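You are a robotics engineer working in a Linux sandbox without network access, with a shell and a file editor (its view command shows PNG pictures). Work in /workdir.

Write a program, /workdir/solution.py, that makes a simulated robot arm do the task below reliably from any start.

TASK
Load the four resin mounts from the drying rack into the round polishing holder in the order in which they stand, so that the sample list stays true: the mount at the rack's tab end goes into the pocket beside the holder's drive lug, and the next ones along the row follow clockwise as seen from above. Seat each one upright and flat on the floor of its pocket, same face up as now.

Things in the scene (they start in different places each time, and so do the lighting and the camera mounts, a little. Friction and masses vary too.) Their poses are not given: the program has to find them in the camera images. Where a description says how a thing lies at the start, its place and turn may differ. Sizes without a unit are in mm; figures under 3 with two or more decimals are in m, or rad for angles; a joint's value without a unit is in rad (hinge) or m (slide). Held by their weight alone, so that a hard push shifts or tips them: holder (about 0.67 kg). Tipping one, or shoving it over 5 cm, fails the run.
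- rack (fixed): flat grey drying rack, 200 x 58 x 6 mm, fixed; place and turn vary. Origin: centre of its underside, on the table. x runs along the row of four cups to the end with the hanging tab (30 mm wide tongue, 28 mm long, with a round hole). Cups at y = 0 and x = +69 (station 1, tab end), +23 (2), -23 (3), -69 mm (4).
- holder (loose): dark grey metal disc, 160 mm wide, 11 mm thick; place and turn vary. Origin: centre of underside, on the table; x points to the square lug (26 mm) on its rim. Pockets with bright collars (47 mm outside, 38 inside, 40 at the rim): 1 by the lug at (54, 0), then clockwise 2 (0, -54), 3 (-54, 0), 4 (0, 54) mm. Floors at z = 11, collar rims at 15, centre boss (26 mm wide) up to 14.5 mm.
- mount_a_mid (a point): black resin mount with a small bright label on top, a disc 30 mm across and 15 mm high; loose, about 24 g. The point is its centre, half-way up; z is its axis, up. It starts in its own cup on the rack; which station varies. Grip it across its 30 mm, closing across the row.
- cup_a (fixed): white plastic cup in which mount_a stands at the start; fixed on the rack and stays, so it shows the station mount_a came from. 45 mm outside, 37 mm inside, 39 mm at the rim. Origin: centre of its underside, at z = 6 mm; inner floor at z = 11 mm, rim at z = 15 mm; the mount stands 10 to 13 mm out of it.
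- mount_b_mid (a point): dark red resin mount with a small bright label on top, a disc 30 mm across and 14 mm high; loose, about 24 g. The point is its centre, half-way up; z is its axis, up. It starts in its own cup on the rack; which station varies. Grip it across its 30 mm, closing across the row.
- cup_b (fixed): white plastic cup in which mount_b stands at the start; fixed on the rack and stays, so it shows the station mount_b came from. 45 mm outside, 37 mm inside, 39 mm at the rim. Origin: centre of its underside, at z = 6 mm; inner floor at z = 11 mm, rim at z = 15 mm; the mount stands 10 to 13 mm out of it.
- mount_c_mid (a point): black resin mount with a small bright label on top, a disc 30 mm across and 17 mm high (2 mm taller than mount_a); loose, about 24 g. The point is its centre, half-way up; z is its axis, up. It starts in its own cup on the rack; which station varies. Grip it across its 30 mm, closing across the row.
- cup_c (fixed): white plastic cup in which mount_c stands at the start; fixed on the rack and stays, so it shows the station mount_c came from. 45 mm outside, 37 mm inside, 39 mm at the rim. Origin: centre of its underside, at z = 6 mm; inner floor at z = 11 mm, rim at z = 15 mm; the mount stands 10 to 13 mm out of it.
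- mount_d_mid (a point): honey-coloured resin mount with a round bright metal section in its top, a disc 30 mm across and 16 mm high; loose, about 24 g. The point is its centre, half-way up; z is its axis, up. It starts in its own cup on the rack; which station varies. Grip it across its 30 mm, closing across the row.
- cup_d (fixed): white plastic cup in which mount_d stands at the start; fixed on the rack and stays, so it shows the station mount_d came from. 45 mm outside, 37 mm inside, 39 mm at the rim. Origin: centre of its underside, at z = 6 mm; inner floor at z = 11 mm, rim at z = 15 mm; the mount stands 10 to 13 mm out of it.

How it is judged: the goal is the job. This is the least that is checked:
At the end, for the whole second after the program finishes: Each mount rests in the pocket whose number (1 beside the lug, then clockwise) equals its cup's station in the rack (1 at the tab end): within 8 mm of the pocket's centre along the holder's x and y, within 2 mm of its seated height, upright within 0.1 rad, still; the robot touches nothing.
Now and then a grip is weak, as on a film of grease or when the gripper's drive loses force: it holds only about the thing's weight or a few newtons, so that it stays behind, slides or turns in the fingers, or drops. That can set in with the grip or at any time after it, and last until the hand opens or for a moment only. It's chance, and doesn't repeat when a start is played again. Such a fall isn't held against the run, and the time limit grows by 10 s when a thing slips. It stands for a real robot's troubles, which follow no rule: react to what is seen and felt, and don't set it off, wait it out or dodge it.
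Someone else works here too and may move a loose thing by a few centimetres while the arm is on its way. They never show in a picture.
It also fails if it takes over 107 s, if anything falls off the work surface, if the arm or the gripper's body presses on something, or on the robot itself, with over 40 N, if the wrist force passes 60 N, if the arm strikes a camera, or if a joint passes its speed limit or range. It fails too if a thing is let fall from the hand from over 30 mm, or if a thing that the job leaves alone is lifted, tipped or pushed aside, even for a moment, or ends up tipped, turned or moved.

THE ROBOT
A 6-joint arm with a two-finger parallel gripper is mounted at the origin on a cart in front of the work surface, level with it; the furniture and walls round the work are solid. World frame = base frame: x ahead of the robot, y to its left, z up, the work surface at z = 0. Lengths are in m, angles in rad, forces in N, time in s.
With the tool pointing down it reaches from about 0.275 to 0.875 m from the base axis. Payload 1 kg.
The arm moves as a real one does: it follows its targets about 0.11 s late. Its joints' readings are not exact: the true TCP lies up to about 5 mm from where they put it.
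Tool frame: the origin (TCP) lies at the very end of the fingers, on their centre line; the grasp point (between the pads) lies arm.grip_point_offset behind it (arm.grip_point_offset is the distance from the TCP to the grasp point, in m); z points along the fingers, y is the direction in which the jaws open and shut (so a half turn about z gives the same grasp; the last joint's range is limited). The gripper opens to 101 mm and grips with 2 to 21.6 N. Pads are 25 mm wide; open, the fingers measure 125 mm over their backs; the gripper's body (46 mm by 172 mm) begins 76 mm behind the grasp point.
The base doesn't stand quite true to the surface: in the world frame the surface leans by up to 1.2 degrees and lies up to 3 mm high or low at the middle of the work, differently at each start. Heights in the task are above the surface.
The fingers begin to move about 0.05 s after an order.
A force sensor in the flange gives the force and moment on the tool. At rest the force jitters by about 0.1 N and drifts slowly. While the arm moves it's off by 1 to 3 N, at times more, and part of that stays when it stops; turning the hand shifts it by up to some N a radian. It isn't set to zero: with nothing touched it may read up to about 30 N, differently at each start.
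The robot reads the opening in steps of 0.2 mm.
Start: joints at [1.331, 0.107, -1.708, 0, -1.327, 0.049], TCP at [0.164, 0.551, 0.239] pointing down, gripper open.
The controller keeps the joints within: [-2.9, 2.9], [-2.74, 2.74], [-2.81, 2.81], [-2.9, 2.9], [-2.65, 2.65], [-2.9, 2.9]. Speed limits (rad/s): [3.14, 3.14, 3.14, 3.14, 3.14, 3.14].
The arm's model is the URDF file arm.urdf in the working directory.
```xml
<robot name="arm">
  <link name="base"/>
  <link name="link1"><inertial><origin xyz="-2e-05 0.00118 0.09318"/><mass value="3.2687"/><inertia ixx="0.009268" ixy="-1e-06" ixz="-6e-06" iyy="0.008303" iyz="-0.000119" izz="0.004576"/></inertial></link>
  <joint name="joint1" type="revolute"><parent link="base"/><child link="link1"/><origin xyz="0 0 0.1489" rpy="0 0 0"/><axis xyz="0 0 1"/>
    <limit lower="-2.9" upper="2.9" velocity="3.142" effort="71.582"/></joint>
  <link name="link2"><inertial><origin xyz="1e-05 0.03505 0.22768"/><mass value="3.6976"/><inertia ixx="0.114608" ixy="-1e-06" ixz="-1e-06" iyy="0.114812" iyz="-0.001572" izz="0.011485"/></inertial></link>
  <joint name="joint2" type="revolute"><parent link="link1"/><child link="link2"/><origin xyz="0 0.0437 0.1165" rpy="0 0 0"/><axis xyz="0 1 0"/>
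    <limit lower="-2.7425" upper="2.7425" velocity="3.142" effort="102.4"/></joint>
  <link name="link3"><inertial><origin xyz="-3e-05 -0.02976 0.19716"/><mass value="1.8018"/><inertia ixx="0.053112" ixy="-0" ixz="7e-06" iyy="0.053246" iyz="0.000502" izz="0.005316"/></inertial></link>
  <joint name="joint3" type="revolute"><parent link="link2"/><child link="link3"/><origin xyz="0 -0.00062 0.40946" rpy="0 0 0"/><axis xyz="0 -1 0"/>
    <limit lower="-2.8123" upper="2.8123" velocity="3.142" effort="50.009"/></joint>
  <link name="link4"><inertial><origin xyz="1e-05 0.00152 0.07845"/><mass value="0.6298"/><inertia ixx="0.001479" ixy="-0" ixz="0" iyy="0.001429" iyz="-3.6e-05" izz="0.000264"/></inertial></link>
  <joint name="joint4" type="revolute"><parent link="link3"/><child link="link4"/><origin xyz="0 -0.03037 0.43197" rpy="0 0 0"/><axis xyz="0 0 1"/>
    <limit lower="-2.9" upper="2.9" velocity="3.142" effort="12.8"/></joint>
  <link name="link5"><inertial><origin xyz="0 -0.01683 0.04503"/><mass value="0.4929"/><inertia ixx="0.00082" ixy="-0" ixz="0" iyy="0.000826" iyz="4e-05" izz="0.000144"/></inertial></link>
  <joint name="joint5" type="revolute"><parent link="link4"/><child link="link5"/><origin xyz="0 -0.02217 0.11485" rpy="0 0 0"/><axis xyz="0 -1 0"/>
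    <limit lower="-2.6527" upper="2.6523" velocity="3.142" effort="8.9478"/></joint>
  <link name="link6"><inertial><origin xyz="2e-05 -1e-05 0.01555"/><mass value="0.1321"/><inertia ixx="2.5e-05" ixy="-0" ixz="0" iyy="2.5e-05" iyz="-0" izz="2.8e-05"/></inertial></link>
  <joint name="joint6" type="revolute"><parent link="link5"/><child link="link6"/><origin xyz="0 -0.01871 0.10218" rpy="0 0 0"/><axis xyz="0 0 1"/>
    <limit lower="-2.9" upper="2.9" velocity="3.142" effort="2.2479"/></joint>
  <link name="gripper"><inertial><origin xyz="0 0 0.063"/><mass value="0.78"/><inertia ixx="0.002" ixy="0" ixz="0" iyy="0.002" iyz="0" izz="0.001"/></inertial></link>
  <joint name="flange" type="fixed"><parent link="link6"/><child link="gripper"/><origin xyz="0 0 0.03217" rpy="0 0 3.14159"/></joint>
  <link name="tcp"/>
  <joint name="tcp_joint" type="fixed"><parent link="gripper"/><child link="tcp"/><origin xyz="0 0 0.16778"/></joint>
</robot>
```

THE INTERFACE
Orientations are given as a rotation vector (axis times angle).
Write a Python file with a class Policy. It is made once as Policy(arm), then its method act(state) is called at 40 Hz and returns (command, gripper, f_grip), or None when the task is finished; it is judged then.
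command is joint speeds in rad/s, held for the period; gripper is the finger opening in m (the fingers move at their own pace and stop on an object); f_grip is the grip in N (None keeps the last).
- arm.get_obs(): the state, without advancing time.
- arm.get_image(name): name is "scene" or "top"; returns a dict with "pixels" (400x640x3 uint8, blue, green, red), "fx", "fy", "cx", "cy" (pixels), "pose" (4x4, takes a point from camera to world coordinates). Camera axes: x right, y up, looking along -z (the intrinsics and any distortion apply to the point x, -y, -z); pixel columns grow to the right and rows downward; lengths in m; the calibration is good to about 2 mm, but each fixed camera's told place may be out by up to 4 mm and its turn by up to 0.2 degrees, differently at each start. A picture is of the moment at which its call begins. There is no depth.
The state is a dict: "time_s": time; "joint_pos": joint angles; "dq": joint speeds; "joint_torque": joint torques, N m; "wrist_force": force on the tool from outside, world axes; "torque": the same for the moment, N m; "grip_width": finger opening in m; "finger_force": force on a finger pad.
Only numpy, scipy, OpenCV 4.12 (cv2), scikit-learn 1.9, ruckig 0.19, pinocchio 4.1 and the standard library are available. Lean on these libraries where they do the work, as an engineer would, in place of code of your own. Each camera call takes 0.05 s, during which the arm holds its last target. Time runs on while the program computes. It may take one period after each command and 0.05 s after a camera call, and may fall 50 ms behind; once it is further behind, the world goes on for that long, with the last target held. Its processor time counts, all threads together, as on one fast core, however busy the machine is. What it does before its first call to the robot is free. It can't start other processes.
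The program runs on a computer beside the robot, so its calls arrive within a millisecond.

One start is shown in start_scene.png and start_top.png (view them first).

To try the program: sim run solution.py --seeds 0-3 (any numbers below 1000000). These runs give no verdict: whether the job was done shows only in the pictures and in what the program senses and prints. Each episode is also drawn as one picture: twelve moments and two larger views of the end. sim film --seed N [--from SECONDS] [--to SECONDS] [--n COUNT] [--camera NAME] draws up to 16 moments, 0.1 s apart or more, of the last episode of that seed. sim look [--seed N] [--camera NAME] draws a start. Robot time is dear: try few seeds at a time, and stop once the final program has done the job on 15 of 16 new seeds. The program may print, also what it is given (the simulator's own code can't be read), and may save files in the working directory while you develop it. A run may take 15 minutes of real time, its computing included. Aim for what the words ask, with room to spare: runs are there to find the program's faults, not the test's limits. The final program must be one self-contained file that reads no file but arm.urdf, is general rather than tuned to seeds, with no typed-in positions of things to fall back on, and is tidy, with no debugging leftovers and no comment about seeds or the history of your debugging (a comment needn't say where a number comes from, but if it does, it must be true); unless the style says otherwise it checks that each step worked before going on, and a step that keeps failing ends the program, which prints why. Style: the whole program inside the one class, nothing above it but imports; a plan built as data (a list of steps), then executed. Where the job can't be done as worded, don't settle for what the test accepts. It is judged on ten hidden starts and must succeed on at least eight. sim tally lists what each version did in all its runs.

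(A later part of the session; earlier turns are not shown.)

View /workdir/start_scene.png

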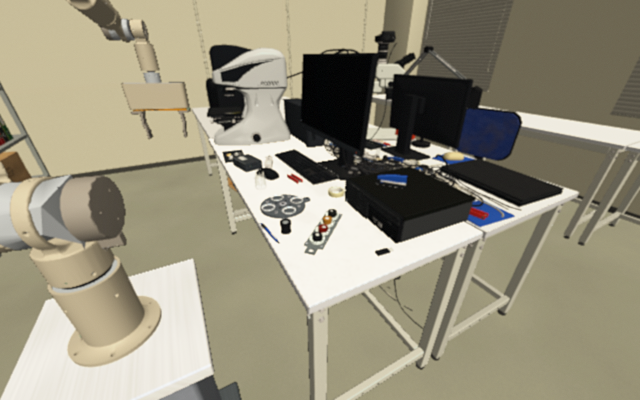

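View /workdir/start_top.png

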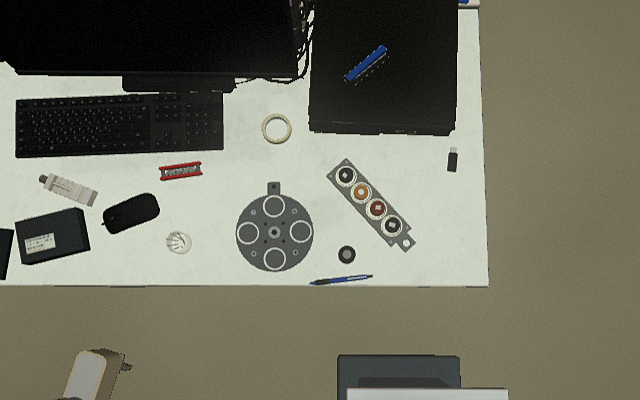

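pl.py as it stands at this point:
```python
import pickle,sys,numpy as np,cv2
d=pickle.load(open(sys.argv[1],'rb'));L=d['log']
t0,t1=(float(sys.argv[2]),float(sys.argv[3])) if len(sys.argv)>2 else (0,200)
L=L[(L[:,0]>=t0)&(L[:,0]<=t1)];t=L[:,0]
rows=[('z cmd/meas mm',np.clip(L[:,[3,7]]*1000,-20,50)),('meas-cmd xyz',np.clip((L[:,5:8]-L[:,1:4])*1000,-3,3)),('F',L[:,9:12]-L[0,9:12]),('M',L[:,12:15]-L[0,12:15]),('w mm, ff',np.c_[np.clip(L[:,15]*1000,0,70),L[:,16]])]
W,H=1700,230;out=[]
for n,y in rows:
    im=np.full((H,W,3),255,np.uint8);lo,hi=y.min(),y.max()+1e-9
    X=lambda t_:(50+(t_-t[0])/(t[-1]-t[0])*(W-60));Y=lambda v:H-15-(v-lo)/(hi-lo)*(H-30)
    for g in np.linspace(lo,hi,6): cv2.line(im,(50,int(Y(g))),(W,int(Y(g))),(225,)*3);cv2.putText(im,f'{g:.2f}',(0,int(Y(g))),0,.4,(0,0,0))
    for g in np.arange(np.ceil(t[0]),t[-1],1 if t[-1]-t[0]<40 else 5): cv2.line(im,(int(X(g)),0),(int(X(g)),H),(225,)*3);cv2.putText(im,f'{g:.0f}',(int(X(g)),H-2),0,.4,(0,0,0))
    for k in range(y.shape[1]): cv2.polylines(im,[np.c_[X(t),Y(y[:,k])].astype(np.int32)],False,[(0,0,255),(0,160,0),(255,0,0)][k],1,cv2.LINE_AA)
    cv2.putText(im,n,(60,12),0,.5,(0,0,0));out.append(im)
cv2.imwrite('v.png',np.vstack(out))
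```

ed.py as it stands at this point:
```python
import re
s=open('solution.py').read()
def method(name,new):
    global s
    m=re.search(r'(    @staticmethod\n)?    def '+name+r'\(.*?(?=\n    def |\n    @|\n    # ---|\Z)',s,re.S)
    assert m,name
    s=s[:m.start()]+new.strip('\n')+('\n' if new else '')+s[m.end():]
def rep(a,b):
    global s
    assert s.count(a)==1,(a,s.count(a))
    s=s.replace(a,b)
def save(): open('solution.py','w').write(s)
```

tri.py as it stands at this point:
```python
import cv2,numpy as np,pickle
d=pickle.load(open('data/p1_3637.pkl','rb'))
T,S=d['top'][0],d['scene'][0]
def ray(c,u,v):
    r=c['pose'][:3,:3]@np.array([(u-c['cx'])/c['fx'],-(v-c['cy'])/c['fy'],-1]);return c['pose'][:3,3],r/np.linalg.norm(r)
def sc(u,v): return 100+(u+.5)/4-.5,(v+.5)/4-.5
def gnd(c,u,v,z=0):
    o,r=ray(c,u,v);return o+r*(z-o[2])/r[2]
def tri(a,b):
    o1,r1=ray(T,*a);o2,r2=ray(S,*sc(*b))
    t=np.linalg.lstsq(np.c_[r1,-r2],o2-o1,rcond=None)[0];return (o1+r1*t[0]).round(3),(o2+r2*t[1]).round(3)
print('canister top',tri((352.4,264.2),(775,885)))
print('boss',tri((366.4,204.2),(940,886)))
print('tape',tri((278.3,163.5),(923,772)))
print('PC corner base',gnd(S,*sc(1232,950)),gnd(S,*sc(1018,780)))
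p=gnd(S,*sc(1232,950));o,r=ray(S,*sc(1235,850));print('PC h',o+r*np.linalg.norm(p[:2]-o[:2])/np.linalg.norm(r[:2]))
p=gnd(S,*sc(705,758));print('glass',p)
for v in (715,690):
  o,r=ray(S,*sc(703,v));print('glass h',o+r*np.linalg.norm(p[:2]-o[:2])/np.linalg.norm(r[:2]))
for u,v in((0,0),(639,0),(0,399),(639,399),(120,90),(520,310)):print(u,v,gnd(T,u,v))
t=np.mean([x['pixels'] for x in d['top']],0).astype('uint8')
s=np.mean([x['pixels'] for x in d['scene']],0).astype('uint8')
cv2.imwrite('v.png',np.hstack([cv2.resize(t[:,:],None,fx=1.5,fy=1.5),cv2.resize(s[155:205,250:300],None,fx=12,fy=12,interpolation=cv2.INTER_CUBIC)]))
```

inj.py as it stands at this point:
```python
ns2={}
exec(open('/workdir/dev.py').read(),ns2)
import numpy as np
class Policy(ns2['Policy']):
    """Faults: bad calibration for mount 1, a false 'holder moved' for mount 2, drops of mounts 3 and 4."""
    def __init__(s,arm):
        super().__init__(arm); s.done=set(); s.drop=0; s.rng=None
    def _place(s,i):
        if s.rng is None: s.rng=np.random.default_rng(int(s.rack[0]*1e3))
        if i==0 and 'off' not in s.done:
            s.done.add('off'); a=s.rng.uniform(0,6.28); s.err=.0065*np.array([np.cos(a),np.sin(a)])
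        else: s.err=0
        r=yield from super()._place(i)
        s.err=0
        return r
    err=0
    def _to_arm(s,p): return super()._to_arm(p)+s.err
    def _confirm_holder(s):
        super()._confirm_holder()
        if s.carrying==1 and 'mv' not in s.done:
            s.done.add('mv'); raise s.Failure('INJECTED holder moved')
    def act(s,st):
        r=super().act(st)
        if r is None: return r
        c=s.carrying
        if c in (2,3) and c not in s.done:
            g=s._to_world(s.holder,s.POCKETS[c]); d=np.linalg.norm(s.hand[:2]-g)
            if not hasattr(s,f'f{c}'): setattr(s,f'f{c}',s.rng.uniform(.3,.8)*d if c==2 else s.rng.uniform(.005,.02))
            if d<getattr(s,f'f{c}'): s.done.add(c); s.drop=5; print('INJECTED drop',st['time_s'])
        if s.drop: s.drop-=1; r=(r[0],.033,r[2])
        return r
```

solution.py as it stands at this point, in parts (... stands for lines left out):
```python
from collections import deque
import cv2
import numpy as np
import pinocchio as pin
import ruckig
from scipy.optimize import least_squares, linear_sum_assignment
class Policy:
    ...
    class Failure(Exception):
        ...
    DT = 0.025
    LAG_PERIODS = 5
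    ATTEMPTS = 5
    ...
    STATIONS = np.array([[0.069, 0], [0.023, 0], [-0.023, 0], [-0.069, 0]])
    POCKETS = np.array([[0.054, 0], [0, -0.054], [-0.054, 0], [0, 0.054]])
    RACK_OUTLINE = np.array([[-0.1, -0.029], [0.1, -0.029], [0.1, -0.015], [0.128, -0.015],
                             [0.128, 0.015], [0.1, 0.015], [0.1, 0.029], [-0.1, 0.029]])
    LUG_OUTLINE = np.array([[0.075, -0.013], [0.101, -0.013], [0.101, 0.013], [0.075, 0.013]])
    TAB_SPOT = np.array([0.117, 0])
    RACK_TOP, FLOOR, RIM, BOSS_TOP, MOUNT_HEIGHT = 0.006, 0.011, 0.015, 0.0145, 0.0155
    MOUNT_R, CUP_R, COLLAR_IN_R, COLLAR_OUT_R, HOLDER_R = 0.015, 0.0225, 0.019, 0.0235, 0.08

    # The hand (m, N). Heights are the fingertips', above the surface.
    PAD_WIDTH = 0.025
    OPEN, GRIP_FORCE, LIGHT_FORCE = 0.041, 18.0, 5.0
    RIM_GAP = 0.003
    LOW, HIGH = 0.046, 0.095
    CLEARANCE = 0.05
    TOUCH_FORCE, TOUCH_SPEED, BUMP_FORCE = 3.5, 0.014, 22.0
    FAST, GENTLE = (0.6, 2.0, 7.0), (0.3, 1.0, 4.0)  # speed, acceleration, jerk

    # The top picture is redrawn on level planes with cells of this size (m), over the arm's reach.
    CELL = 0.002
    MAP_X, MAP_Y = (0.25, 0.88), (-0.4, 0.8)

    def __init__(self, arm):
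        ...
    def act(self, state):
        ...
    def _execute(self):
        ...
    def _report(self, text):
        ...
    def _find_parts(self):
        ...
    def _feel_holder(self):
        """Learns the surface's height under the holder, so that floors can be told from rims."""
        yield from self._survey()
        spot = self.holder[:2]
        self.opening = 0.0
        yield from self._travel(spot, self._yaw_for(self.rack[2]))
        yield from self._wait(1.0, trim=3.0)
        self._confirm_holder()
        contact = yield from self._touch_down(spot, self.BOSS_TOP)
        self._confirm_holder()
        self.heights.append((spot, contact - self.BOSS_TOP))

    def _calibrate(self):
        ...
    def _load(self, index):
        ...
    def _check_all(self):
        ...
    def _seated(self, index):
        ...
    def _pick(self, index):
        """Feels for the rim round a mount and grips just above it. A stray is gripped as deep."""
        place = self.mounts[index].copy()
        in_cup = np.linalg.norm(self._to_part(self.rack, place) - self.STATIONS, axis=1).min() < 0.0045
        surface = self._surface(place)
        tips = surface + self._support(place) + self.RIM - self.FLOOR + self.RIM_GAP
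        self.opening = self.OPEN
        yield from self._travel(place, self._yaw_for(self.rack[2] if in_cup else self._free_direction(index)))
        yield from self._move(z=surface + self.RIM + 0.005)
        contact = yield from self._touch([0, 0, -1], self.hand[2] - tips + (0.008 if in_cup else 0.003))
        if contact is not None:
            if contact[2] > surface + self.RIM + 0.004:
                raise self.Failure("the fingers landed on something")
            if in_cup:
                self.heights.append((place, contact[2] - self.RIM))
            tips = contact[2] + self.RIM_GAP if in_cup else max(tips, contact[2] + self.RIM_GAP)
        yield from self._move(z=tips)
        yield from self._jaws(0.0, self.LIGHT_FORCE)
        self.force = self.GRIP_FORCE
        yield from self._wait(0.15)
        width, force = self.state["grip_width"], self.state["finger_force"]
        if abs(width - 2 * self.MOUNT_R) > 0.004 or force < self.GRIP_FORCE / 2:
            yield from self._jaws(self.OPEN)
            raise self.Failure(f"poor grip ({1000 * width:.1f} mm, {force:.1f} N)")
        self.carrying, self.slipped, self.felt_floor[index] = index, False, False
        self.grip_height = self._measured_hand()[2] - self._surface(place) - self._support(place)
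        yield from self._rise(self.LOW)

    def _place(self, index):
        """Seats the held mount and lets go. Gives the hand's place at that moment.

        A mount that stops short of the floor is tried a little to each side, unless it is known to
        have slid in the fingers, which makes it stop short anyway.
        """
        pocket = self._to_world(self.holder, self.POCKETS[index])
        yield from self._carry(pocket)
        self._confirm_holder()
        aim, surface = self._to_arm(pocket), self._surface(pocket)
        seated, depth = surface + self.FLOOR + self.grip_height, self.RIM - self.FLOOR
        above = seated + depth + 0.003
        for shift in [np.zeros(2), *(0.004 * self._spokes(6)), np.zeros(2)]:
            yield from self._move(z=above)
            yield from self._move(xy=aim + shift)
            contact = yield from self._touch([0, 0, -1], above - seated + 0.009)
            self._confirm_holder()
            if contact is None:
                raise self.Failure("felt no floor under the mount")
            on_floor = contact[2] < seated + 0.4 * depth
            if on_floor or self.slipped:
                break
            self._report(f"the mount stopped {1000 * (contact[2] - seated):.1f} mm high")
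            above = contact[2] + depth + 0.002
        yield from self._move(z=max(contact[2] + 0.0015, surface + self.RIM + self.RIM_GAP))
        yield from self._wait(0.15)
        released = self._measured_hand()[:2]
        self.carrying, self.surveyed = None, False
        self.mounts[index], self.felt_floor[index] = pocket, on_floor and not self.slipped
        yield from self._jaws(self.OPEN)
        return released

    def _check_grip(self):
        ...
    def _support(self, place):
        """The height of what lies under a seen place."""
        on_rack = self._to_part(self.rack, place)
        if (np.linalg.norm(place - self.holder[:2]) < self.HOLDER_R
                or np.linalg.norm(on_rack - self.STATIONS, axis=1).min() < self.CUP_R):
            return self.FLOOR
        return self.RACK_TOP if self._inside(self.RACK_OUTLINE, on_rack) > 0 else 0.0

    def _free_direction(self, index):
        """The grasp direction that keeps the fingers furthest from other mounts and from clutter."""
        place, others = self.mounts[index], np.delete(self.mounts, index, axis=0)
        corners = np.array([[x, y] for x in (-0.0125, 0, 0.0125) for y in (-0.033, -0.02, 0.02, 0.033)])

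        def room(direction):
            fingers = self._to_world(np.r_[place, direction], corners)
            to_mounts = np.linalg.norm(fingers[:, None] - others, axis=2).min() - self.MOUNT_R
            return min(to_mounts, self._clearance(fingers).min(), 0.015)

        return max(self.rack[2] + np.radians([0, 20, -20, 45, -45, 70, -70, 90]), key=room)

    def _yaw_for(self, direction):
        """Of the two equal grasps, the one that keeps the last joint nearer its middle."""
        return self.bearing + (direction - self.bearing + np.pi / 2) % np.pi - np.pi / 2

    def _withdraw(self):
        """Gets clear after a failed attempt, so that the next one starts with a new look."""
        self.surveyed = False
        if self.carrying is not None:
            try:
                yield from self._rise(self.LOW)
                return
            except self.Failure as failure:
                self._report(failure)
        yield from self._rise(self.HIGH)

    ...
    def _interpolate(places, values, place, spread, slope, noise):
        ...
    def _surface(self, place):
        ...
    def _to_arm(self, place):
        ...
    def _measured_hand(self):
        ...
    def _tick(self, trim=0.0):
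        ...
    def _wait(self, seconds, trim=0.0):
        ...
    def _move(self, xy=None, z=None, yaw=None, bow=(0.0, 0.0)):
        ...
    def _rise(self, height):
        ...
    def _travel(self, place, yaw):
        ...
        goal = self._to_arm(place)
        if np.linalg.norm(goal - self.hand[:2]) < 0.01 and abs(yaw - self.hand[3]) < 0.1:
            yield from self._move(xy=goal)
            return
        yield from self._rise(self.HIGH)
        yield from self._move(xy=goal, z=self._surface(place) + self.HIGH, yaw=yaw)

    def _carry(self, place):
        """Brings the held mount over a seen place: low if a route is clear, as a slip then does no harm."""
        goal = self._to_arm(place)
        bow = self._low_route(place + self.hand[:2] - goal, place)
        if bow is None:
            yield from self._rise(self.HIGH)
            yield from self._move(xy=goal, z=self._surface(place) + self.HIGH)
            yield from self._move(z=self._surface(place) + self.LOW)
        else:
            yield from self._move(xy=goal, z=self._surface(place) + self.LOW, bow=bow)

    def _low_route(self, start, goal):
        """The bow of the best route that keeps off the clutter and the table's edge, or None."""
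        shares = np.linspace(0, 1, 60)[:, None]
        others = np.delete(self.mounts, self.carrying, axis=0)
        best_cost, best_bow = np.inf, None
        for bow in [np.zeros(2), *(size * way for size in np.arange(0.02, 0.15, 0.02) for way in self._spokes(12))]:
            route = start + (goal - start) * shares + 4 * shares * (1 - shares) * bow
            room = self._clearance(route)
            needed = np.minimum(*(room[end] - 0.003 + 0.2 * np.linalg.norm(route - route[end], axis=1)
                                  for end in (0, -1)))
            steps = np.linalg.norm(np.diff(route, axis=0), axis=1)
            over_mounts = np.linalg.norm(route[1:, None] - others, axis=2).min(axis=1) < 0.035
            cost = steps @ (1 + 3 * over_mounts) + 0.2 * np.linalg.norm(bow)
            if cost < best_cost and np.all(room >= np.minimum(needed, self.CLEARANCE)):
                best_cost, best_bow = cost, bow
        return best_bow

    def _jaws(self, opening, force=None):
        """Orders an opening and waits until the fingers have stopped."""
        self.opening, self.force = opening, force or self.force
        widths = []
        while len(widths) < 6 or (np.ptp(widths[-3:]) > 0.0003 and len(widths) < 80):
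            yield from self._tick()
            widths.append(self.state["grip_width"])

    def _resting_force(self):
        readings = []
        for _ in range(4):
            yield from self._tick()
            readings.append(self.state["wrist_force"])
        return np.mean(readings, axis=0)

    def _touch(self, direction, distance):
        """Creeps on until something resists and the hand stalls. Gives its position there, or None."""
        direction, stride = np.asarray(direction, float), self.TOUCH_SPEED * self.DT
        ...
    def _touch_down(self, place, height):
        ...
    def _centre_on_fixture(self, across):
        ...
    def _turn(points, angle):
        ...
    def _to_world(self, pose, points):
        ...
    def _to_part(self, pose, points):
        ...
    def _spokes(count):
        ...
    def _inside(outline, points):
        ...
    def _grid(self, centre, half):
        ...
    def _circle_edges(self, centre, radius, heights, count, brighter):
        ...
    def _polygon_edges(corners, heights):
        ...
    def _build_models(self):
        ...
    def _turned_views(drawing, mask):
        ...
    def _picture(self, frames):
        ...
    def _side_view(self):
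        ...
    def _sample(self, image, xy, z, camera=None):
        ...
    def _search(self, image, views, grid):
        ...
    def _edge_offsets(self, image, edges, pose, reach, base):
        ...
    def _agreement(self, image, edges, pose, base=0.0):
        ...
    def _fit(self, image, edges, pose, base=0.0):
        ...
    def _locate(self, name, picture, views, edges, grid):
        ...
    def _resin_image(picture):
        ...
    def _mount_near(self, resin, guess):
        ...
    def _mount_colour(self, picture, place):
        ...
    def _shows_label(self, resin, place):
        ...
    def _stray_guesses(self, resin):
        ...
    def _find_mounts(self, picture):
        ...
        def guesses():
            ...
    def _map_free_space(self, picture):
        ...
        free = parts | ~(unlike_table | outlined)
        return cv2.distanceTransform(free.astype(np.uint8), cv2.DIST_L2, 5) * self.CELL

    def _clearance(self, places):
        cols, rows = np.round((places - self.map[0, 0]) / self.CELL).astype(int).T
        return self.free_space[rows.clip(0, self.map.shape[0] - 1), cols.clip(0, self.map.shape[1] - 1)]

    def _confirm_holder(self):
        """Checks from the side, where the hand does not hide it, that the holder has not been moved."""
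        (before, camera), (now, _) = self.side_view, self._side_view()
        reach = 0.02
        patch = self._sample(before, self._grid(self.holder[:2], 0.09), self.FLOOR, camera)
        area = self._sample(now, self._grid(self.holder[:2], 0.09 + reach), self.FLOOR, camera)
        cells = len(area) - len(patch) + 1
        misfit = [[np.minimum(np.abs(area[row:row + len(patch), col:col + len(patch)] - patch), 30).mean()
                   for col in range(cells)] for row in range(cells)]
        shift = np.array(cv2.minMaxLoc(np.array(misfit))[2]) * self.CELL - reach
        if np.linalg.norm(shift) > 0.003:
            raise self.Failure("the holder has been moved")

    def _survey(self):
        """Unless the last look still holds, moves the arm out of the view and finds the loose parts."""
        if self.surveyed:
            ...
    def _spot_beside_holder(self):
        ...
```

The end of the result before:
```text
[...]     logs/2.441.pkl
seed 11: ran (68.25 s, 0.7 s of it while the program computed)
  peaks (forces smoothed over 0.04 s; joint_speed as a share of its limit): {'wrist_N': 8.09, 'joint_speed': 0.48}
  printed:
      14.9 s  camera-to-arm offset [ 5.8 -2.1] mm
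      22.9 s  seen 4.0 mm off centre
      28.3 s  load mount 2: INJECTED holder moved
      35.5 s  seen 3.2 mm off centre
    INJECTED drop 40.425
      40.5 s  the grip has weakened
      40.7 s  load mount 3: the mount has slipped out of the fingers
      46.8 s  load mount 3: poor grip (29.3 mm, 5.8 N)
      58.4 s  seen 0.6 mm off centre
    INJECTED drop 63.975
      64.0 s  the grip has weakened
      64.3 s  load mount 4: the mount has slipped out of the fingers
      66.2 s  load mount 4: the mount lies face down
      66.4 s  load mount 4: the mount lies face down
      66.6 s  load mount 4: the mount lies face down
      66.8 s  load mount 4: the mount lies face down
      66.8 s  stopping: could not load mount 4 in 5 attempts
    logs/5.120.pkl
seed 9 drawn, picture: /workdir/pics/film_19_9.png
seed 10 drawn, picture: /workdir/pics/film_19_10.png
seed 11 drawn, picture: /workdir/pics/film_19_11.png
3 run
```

```bash
cd /workdir; cat > sv.py <<'E'
import pickle,sys,cv2,numpy as np
out=[]
for f,t0,t1 in eval(sys.argv[1]):
    d=pickle.load(open(f'logs/{f}.pkl','rb'))
    from solution import Policy
    P=Policy(None);P.camera=d['camera'];c=(d['rack'][:2]+d['holder'][:2])/2
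    for t,p,_,_ in d['pics']:
        if t0<=t<=t1:
            G=np.dstack(np.meshgrid(np.arange(-400,400),np.arange(-200,200)))[...,::-1]*-.0006+c
            v=P._sample(p,G,.015);cv2.putText(v,f'{f} {t:.1f}',(5,15),0,.5,(0,0,255));out.append(v)
while len(out)%2: out.append(out[0]*0)
cv2.imwrite('v2.png',np.vstack([np.hstack(out[i:i+2]) for i in range(0,len(out),2)]))
E
python3 sv.py "[('3.281',45,70),('2.441',49,49.8),('5.120',66,66.3)]"; python3 pl.py logs/3.281.pkl 43 72
```

View /workdir/v2.png

View /workdir/v.png

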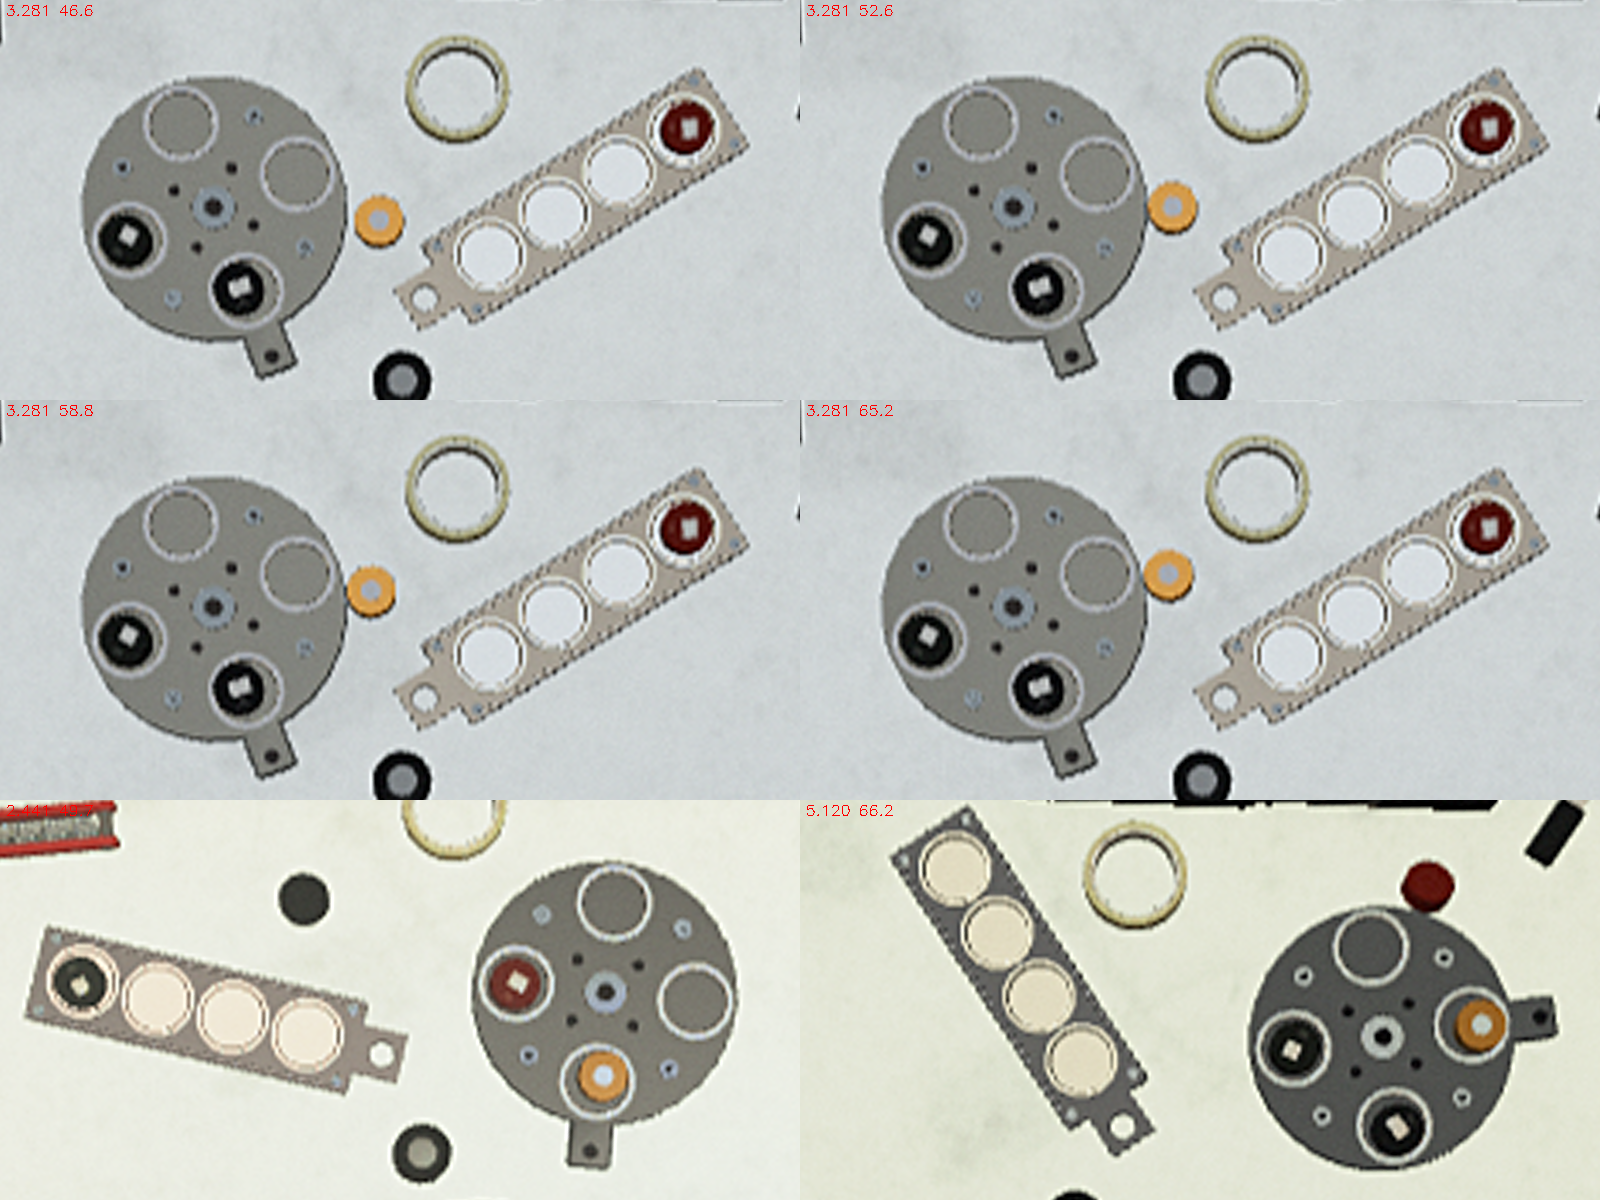

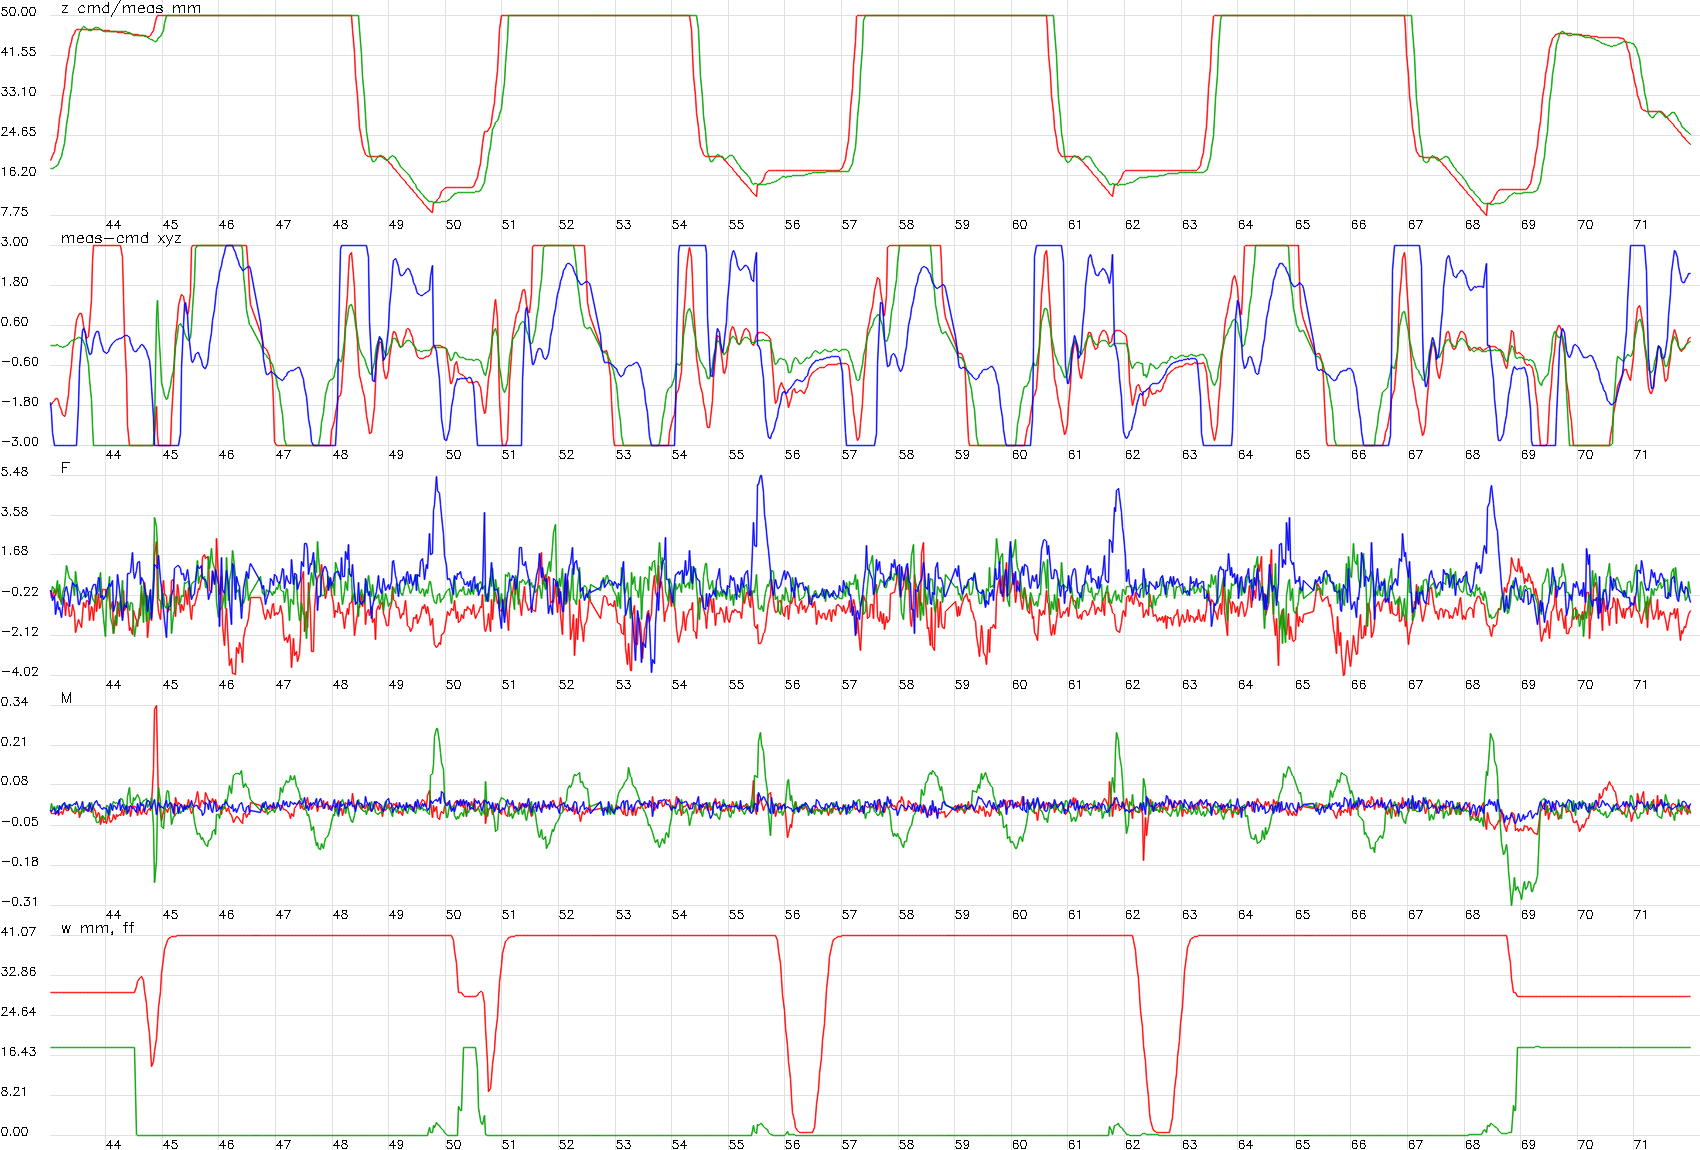

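```bash
cd /workdir; python3 - <<'E'
src=open('tri.py').read().split("print('canister")[0];exec(src)
def sc(u,v): return 240+(u+.5)/10-.5,170+(v-850+.5)/10-.5
tp=lambda u,v:(200+(u+.5)/5-.5,130+(v+.5)/5-.5)
print('lug',tri(tp(663,538),(660,1330)),'boss',tri(tp(834,372),(953,1363)),'screw',tri(tp(833,521),(768,1415)))
E
cat > e5.py <<'E'
import ed
from ed import method,rep
rep("""    # The hand (m, N). Heights are the fingertips', above the surface.
""","""    # The hand (m, N).
""")
rep("""    RIM_GAP = 0.003
    LOW, HIGH = 0.046, 0.095
    CLEARANCE = 0.05
""","""    RIM_GAP = 0.003  # fingertips over a rim when gripping or letting go
    HIGH = 0.095  # fingertips over the surface when passing above all clutter
    SKIM, HOP = 0.022, 0.038  # a carried mount's underside: over rims, and over other mounts
    CLEARANCE = 0.05  # from a low route to any clutter
""")
rep("(0.3, 1.0, 4.0)","(0.16, 0.6, 4.0)")
rep("""self._surface(place) - self._support(place)
        yield from self._rise(self.LOW)
""","""self._surface(place) - self._support(place)
        yield from self._rise(self.SKIM + self.grip_height)
""")
rep("yield from self._rise(self.LOW)\n                return","yield from self._rise(self.HOP + self.grip_height)\n                return")
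rep("""        yield from self._carry(pocket)
""","""        self._confirm_holder()
        yield from self._carry(pocket)
""")
method('_move','''
    def _follow(self, path, guarded=True):
        """Takes the hand along a row of poses with limited jerk. If guarded, it stops at a bump."""
        steps = np.diff(path, axis=0)
        lengths = np.maximum(np.linalg.norm(steps[:, :3], axis=1), 0.35 * np.abs(steps[:, 3]))
        marks = np.r_[0, np.cumsum(lengths)]
        if marks[-1] < 1e-4:
            return
        request, profile = ruckig.InputParameter(1), ruckig.Trajectory(1)
        request.current_position, request.target_position = [0.0], [marks[-1]]
        limits = self.FAST if self.carrying is None else self.GENTLE
        request.max_velocity, request.max_acceleration, request.max_jerk = ([limit] for limit in limits)
        ruckig.Ruckig(1).calculate(request, profile)
        zero = self.state["wrist_force"]
        for time in np.arange(self.DT, profile.duration + self.DT, self.DT):
            mark = profile.at_time(min(time, profile.duration))[0][0]
            self.hand = np.array([np.interp(mark, marks, axis) for axis in path.T])
            yield from self._tick()
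            if guarded and np.linalg.norm(self.state["wrist_force"] - zero) > self.BUMP_FORCE:
                self.hand = self._measured_hand()
                raise self.Failure("bumped into something")

    def _move(self, xy=None, z=None, yaw=None):
        """A straight move. Unguarded when rising clear, or when turning, which shifts the force reading."""
        goal = self.hand.copy()
        for part, value in ((slice(0, 2), xy), (2, z), (3, yaw)):
            if value is not None:
                goal[part] = value
        guarded = yaw is None and (xy is not None or goal[2] < self.hand[2])
        yield from self._follow(np.array([self.hand, goal]), guarded)
''')
method('_carry','''
    def _carry(self, place):
        """Brings the held mount over a seen place, as low as it can go: a long fall may turn it over."""
        offset = self._to_arm(place) - place
        route = self._low_route(self.hand[:2] - offset, place)
        if route is None:
            route, heights = np.array([self.hand[:2] - offset, place]), self.HIGH
        else:
            heights = self.grip_height + self._route_heights(route)
        heights = heights + np.linspace(self._surface(route[0]), self._surface(place), len(route))
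        yield from self._move(z=heights[0])
        yield from self._follow(np.c_[route + offset, heights, np.full(len(route), self.hand[3])])
''')
method('_low_route','''
    def _low_route(self, start, goal):
        """The best of many arcs that keep off the clutter and the table's edge, or None."""
        shares = np.linspace(0, 1, 80)[:, None]
        bows = [size * way for size in np.arange(0.02, 0.15, 0.02) for way in self._spokes(12)]
        best_cost, best_route = np.inf, None
        for bow in [np.zeros(2), *bows]:
            route = start + (goal - start) * shares + 4 * shares * (1 - shares) * bow
            room = self._clearance(route)
            needed = np.minimum(*(room[end] - 0.003 + 0.2 * np.linalg.norm(route - route[end], axis=1)
                                  for end in (0, -1)))
            steps = np.linalg.norm(np.diff(route, axis=0), axis=1)
            cost = steps @ (1 + 3 * self._over_mounts(route[1:])) + 0.2 * np.linalg.norm(bow)
            if cost < best_cost and np.all(room >= np.minimum(needed, self.CLEARANCE)):
                best_cost, best_route = cost, route
        return best_route

    def _over_mounts(self, route):
        """Where along a route the fingers or the held mount come close to another mount."""
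        others = np.delete(self.mounts, self.carrying, axis=0)
        beyond = np.abs(self._turn(others - route[:, None], -self.hand[3])) - [self.MOUNT_R, 0.03]
        return np.linalg.norm(np.maximum(beyond, 0), axis=2).min(axis=1) < self.MOUNT_R + 0.007

    def _route_heights(self, route):
        """Heights for the mount's underside, with smooth hops wherever something is near."""
        tight = route[self._over_mounts(route) | (self._clearance(route) < self.CLEARANCE - 0.005)]
        distance = np.linalg.norm(route[:, None] - tight, axis=2).min(axis=1, initial=np.inf)
        hop = np.cos(np.pi / 2 * np.clip((distance - 0.004) / 0.03, 0, 1)) ** 2
        return self.SKIM + (self.HOP - self.SKIM) * hop
''')
rep("""        if (np.linalg.norm(place - self.holder[:2]) < self.HOLDER_R
""","""        if (np.linalg.norm(place - self.holder[:2]) < self.HOLDER_R
                or self._inside(self.LUG_OUTLINE, self._to_part(self.holder, place)) > 0
""")
method('_free_direction','''
    def _free_direction(self, index):
        """The grasp direction that best keeps the fingers off mounts, clutter and higher ground."""
        place, others = self.mounts[index], np.delete(self.mounts, index, axis=0)
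        corners = np.array([[x, y] for x in (-0.015, 0, 0.015) for y in (-0.035, -0.02, 0.02, 0.035)])

        def room(direction):
            fingers = self._to_world(np.r_[place, direction], corners)
            to_mounts = np.linalg.norm(fingers[:, None] - others, axis=2).min() - self.MOUNT_R
            step_up = np.maximum([self._support(p) - self._support(place) for p in fingers], 0)
            return min(to_mounts, self._clearance(fingers).min(), 0.008) - step_up.max() - step_up.mean()

        return max(self.rack[2] + np.radians(sorted(range(-80, 91, 10), key=abs)), key=room)
''')
method('_confirm_holder','''
    def _confirm_holder(self):
        """Checks from the side, where the hand hides little of it, that the holder has not been moved."""
        (before, camera), (now, _) = self.side_view, self._side_view()
        patch = self._sample(before, self._grid(self.holder[:2], 0.09), self.FLOOR, camera)[::2, ::2]
        area = self._sample(now, self._grid(self.holder[:2], 0.15), self.FLOOR, camera)[::2, ::2]
        shifted = np.lib.stride_tricks.sliding_window_view(area, patch.shape)
        misfit = np.minimum(np.abs(shifted - patch), 30).mean(axis=(2, 3))
        if misfit[len(misfit) // 2, len(misfit) // 2] > 1.25 * misfit.min():
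            raise self.Failure("the holder has been moved")
''')
ed.save()
s=open('inj.py').read()
s=s.replace("if s.carrying==1 and 'mv' not in s.done:","if 0:").replace("if i==0 and 'off' not in s.done:","if 0:").replace("c in (2,3)","c in (1,2,3)").replace("if c==2 else","if c!=3 else")
open('inj.py','w').write(s)
E
python3 e5.py; sim run inj.py --seeds 9-12 | grep -v ': done\|weakened'
```

```text
lug (array([0.465, 0.183, 0.015]), array([0.464, 0.184, 0.015])) boss (array([0.532, 0.114, 0.018]), array([0.531, 0.115, 0.018])) screw (array([0.472, 0.115, 0.018]), array([0.469, 0.116, 0.018]))
seed 9: ran (79.92 s, 0.84 s of it while the program computed)
  peaks (forces smoothed over 0.04 s; joint_speed as a share of its limit): {'wrist_N': 7.15, 'joint_speed': 0.63}; upsets: ['holder was moved 22 mm at 2.3 s']
  printed:
       3.9 s  feel the holder's height: the holder has been moved
      18.3 s  camera-to-arm offset [-4.9 -4. ] mm
      26.0 s  seen 2.2 mm off centre
    INJECTED drop 31.3083
      31.6 s  load mount 2: the mount has slipped out of the fingers
      42.5 s  seen 0.3 mm off centre
    INJECTED drop 47.6833
      48.0 s  load mount 3: the mount has slipped out of the fingers
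      60.9 s  seen 0.6 mm off centre
    INJECTED drop 67.5417
      67.9 s  load mount 4: the mount has slipped out of the fingers
      78.0 s  seen 1.0 mm off centre
    logs/3.281.pkl
seed 10: ran (68.68 s, 0.72 s of it while the program computed)
  peaks (forces smoothed over 0.04 s; joint_speed as a share of its limit): {'wrist_N': 6.7, 'joint_speed': 0.54}
  printed:
      13.7 s  camera-to-arm offset [-0.5 -4.6] mm
      21.4 s  seen 0.3 mm off centre
    INJECTED drop 26.0833
      26.4 s  load mount 2: the mount has slipped out of the fingers
      38.8 s  seen 0.7 mm off centre
    INJECTED drop 44.225
      44.5 s  load mount 3: the mount has slipped out of the fingers
      57.5 s  seen 1.0 mm off centre
    INJECTED drop 64.6
      64.9 s  load mount 4: the mount has slipped out of the fingers
    logs/2.441.pkl
seed 11: ran (66.43 s, 0.72 s of it while the program computed)
  peaks (forces smoothed over 0.04 s; joint_speed as a share of its limit): {'wrist_N': 8.09, 'joint_speed': 0.7}
  printed:
      14.9 s  camera-to-arm offset [ 5.8 -2.1] mm
      23.1 s  seen 0.5 mm off centre
    INJECTED drop 27.75
      28.1 s  load mount 2: the mount has slipped out of the fingers
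      39.9 s  seen 1.1 mm off centre
    INJECTED drop 44.85
      45.1 s  load mount 3: the mount has slipped out of the fingers
      56.5 s  seen 0.7 mm off centre
    INJECTED drop 62.55
      62.9 s  load mount 4: the mount has slipped out of the fingers
    logs/5.120.pkl
seed 12: ran (78.43 s, 0.96 s of it while the program computed)
  peaks (forces smoothed over 0.04 s; joint_speed as a share of its limit): {'wrist_N': 6.1, 'joint_speed': 0.7}
  printed:
      13.7 s  camera-to-arm offset [-1.6 -4.3] mm
      23.1 s  seen 3.2 mm off centre
    INJECTED drop 29.525
      29.8 s  load mount 2: the mount has slipped out of the fingers
      37.4 s  load mount 2: poor grip (0.4 mm, 0.5 N)
      49.7 s  seen 1.0 mm off centre
    INJECTED drop 57.1583
      57.5 s  load mount 3: the mount has slipped out of the fingers
      68.4 s  seen 1.0 mm off centre
    INJECTED drop 74.3333
      74.7 s  load mount 4: the mount has slipped out of the fingers
    logs/3.279.pkl
seed 9 drawn, picture: /workdir/pics/film_23_9.png
seed 10 drawn, picture: /workdir/pics/film_23_10.png
seed 11 drawn, picture: /workdir/pics/film_23_11.png
seed 12 drawn, picture: /workdir/pics/film_23_12.png
4 run
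```

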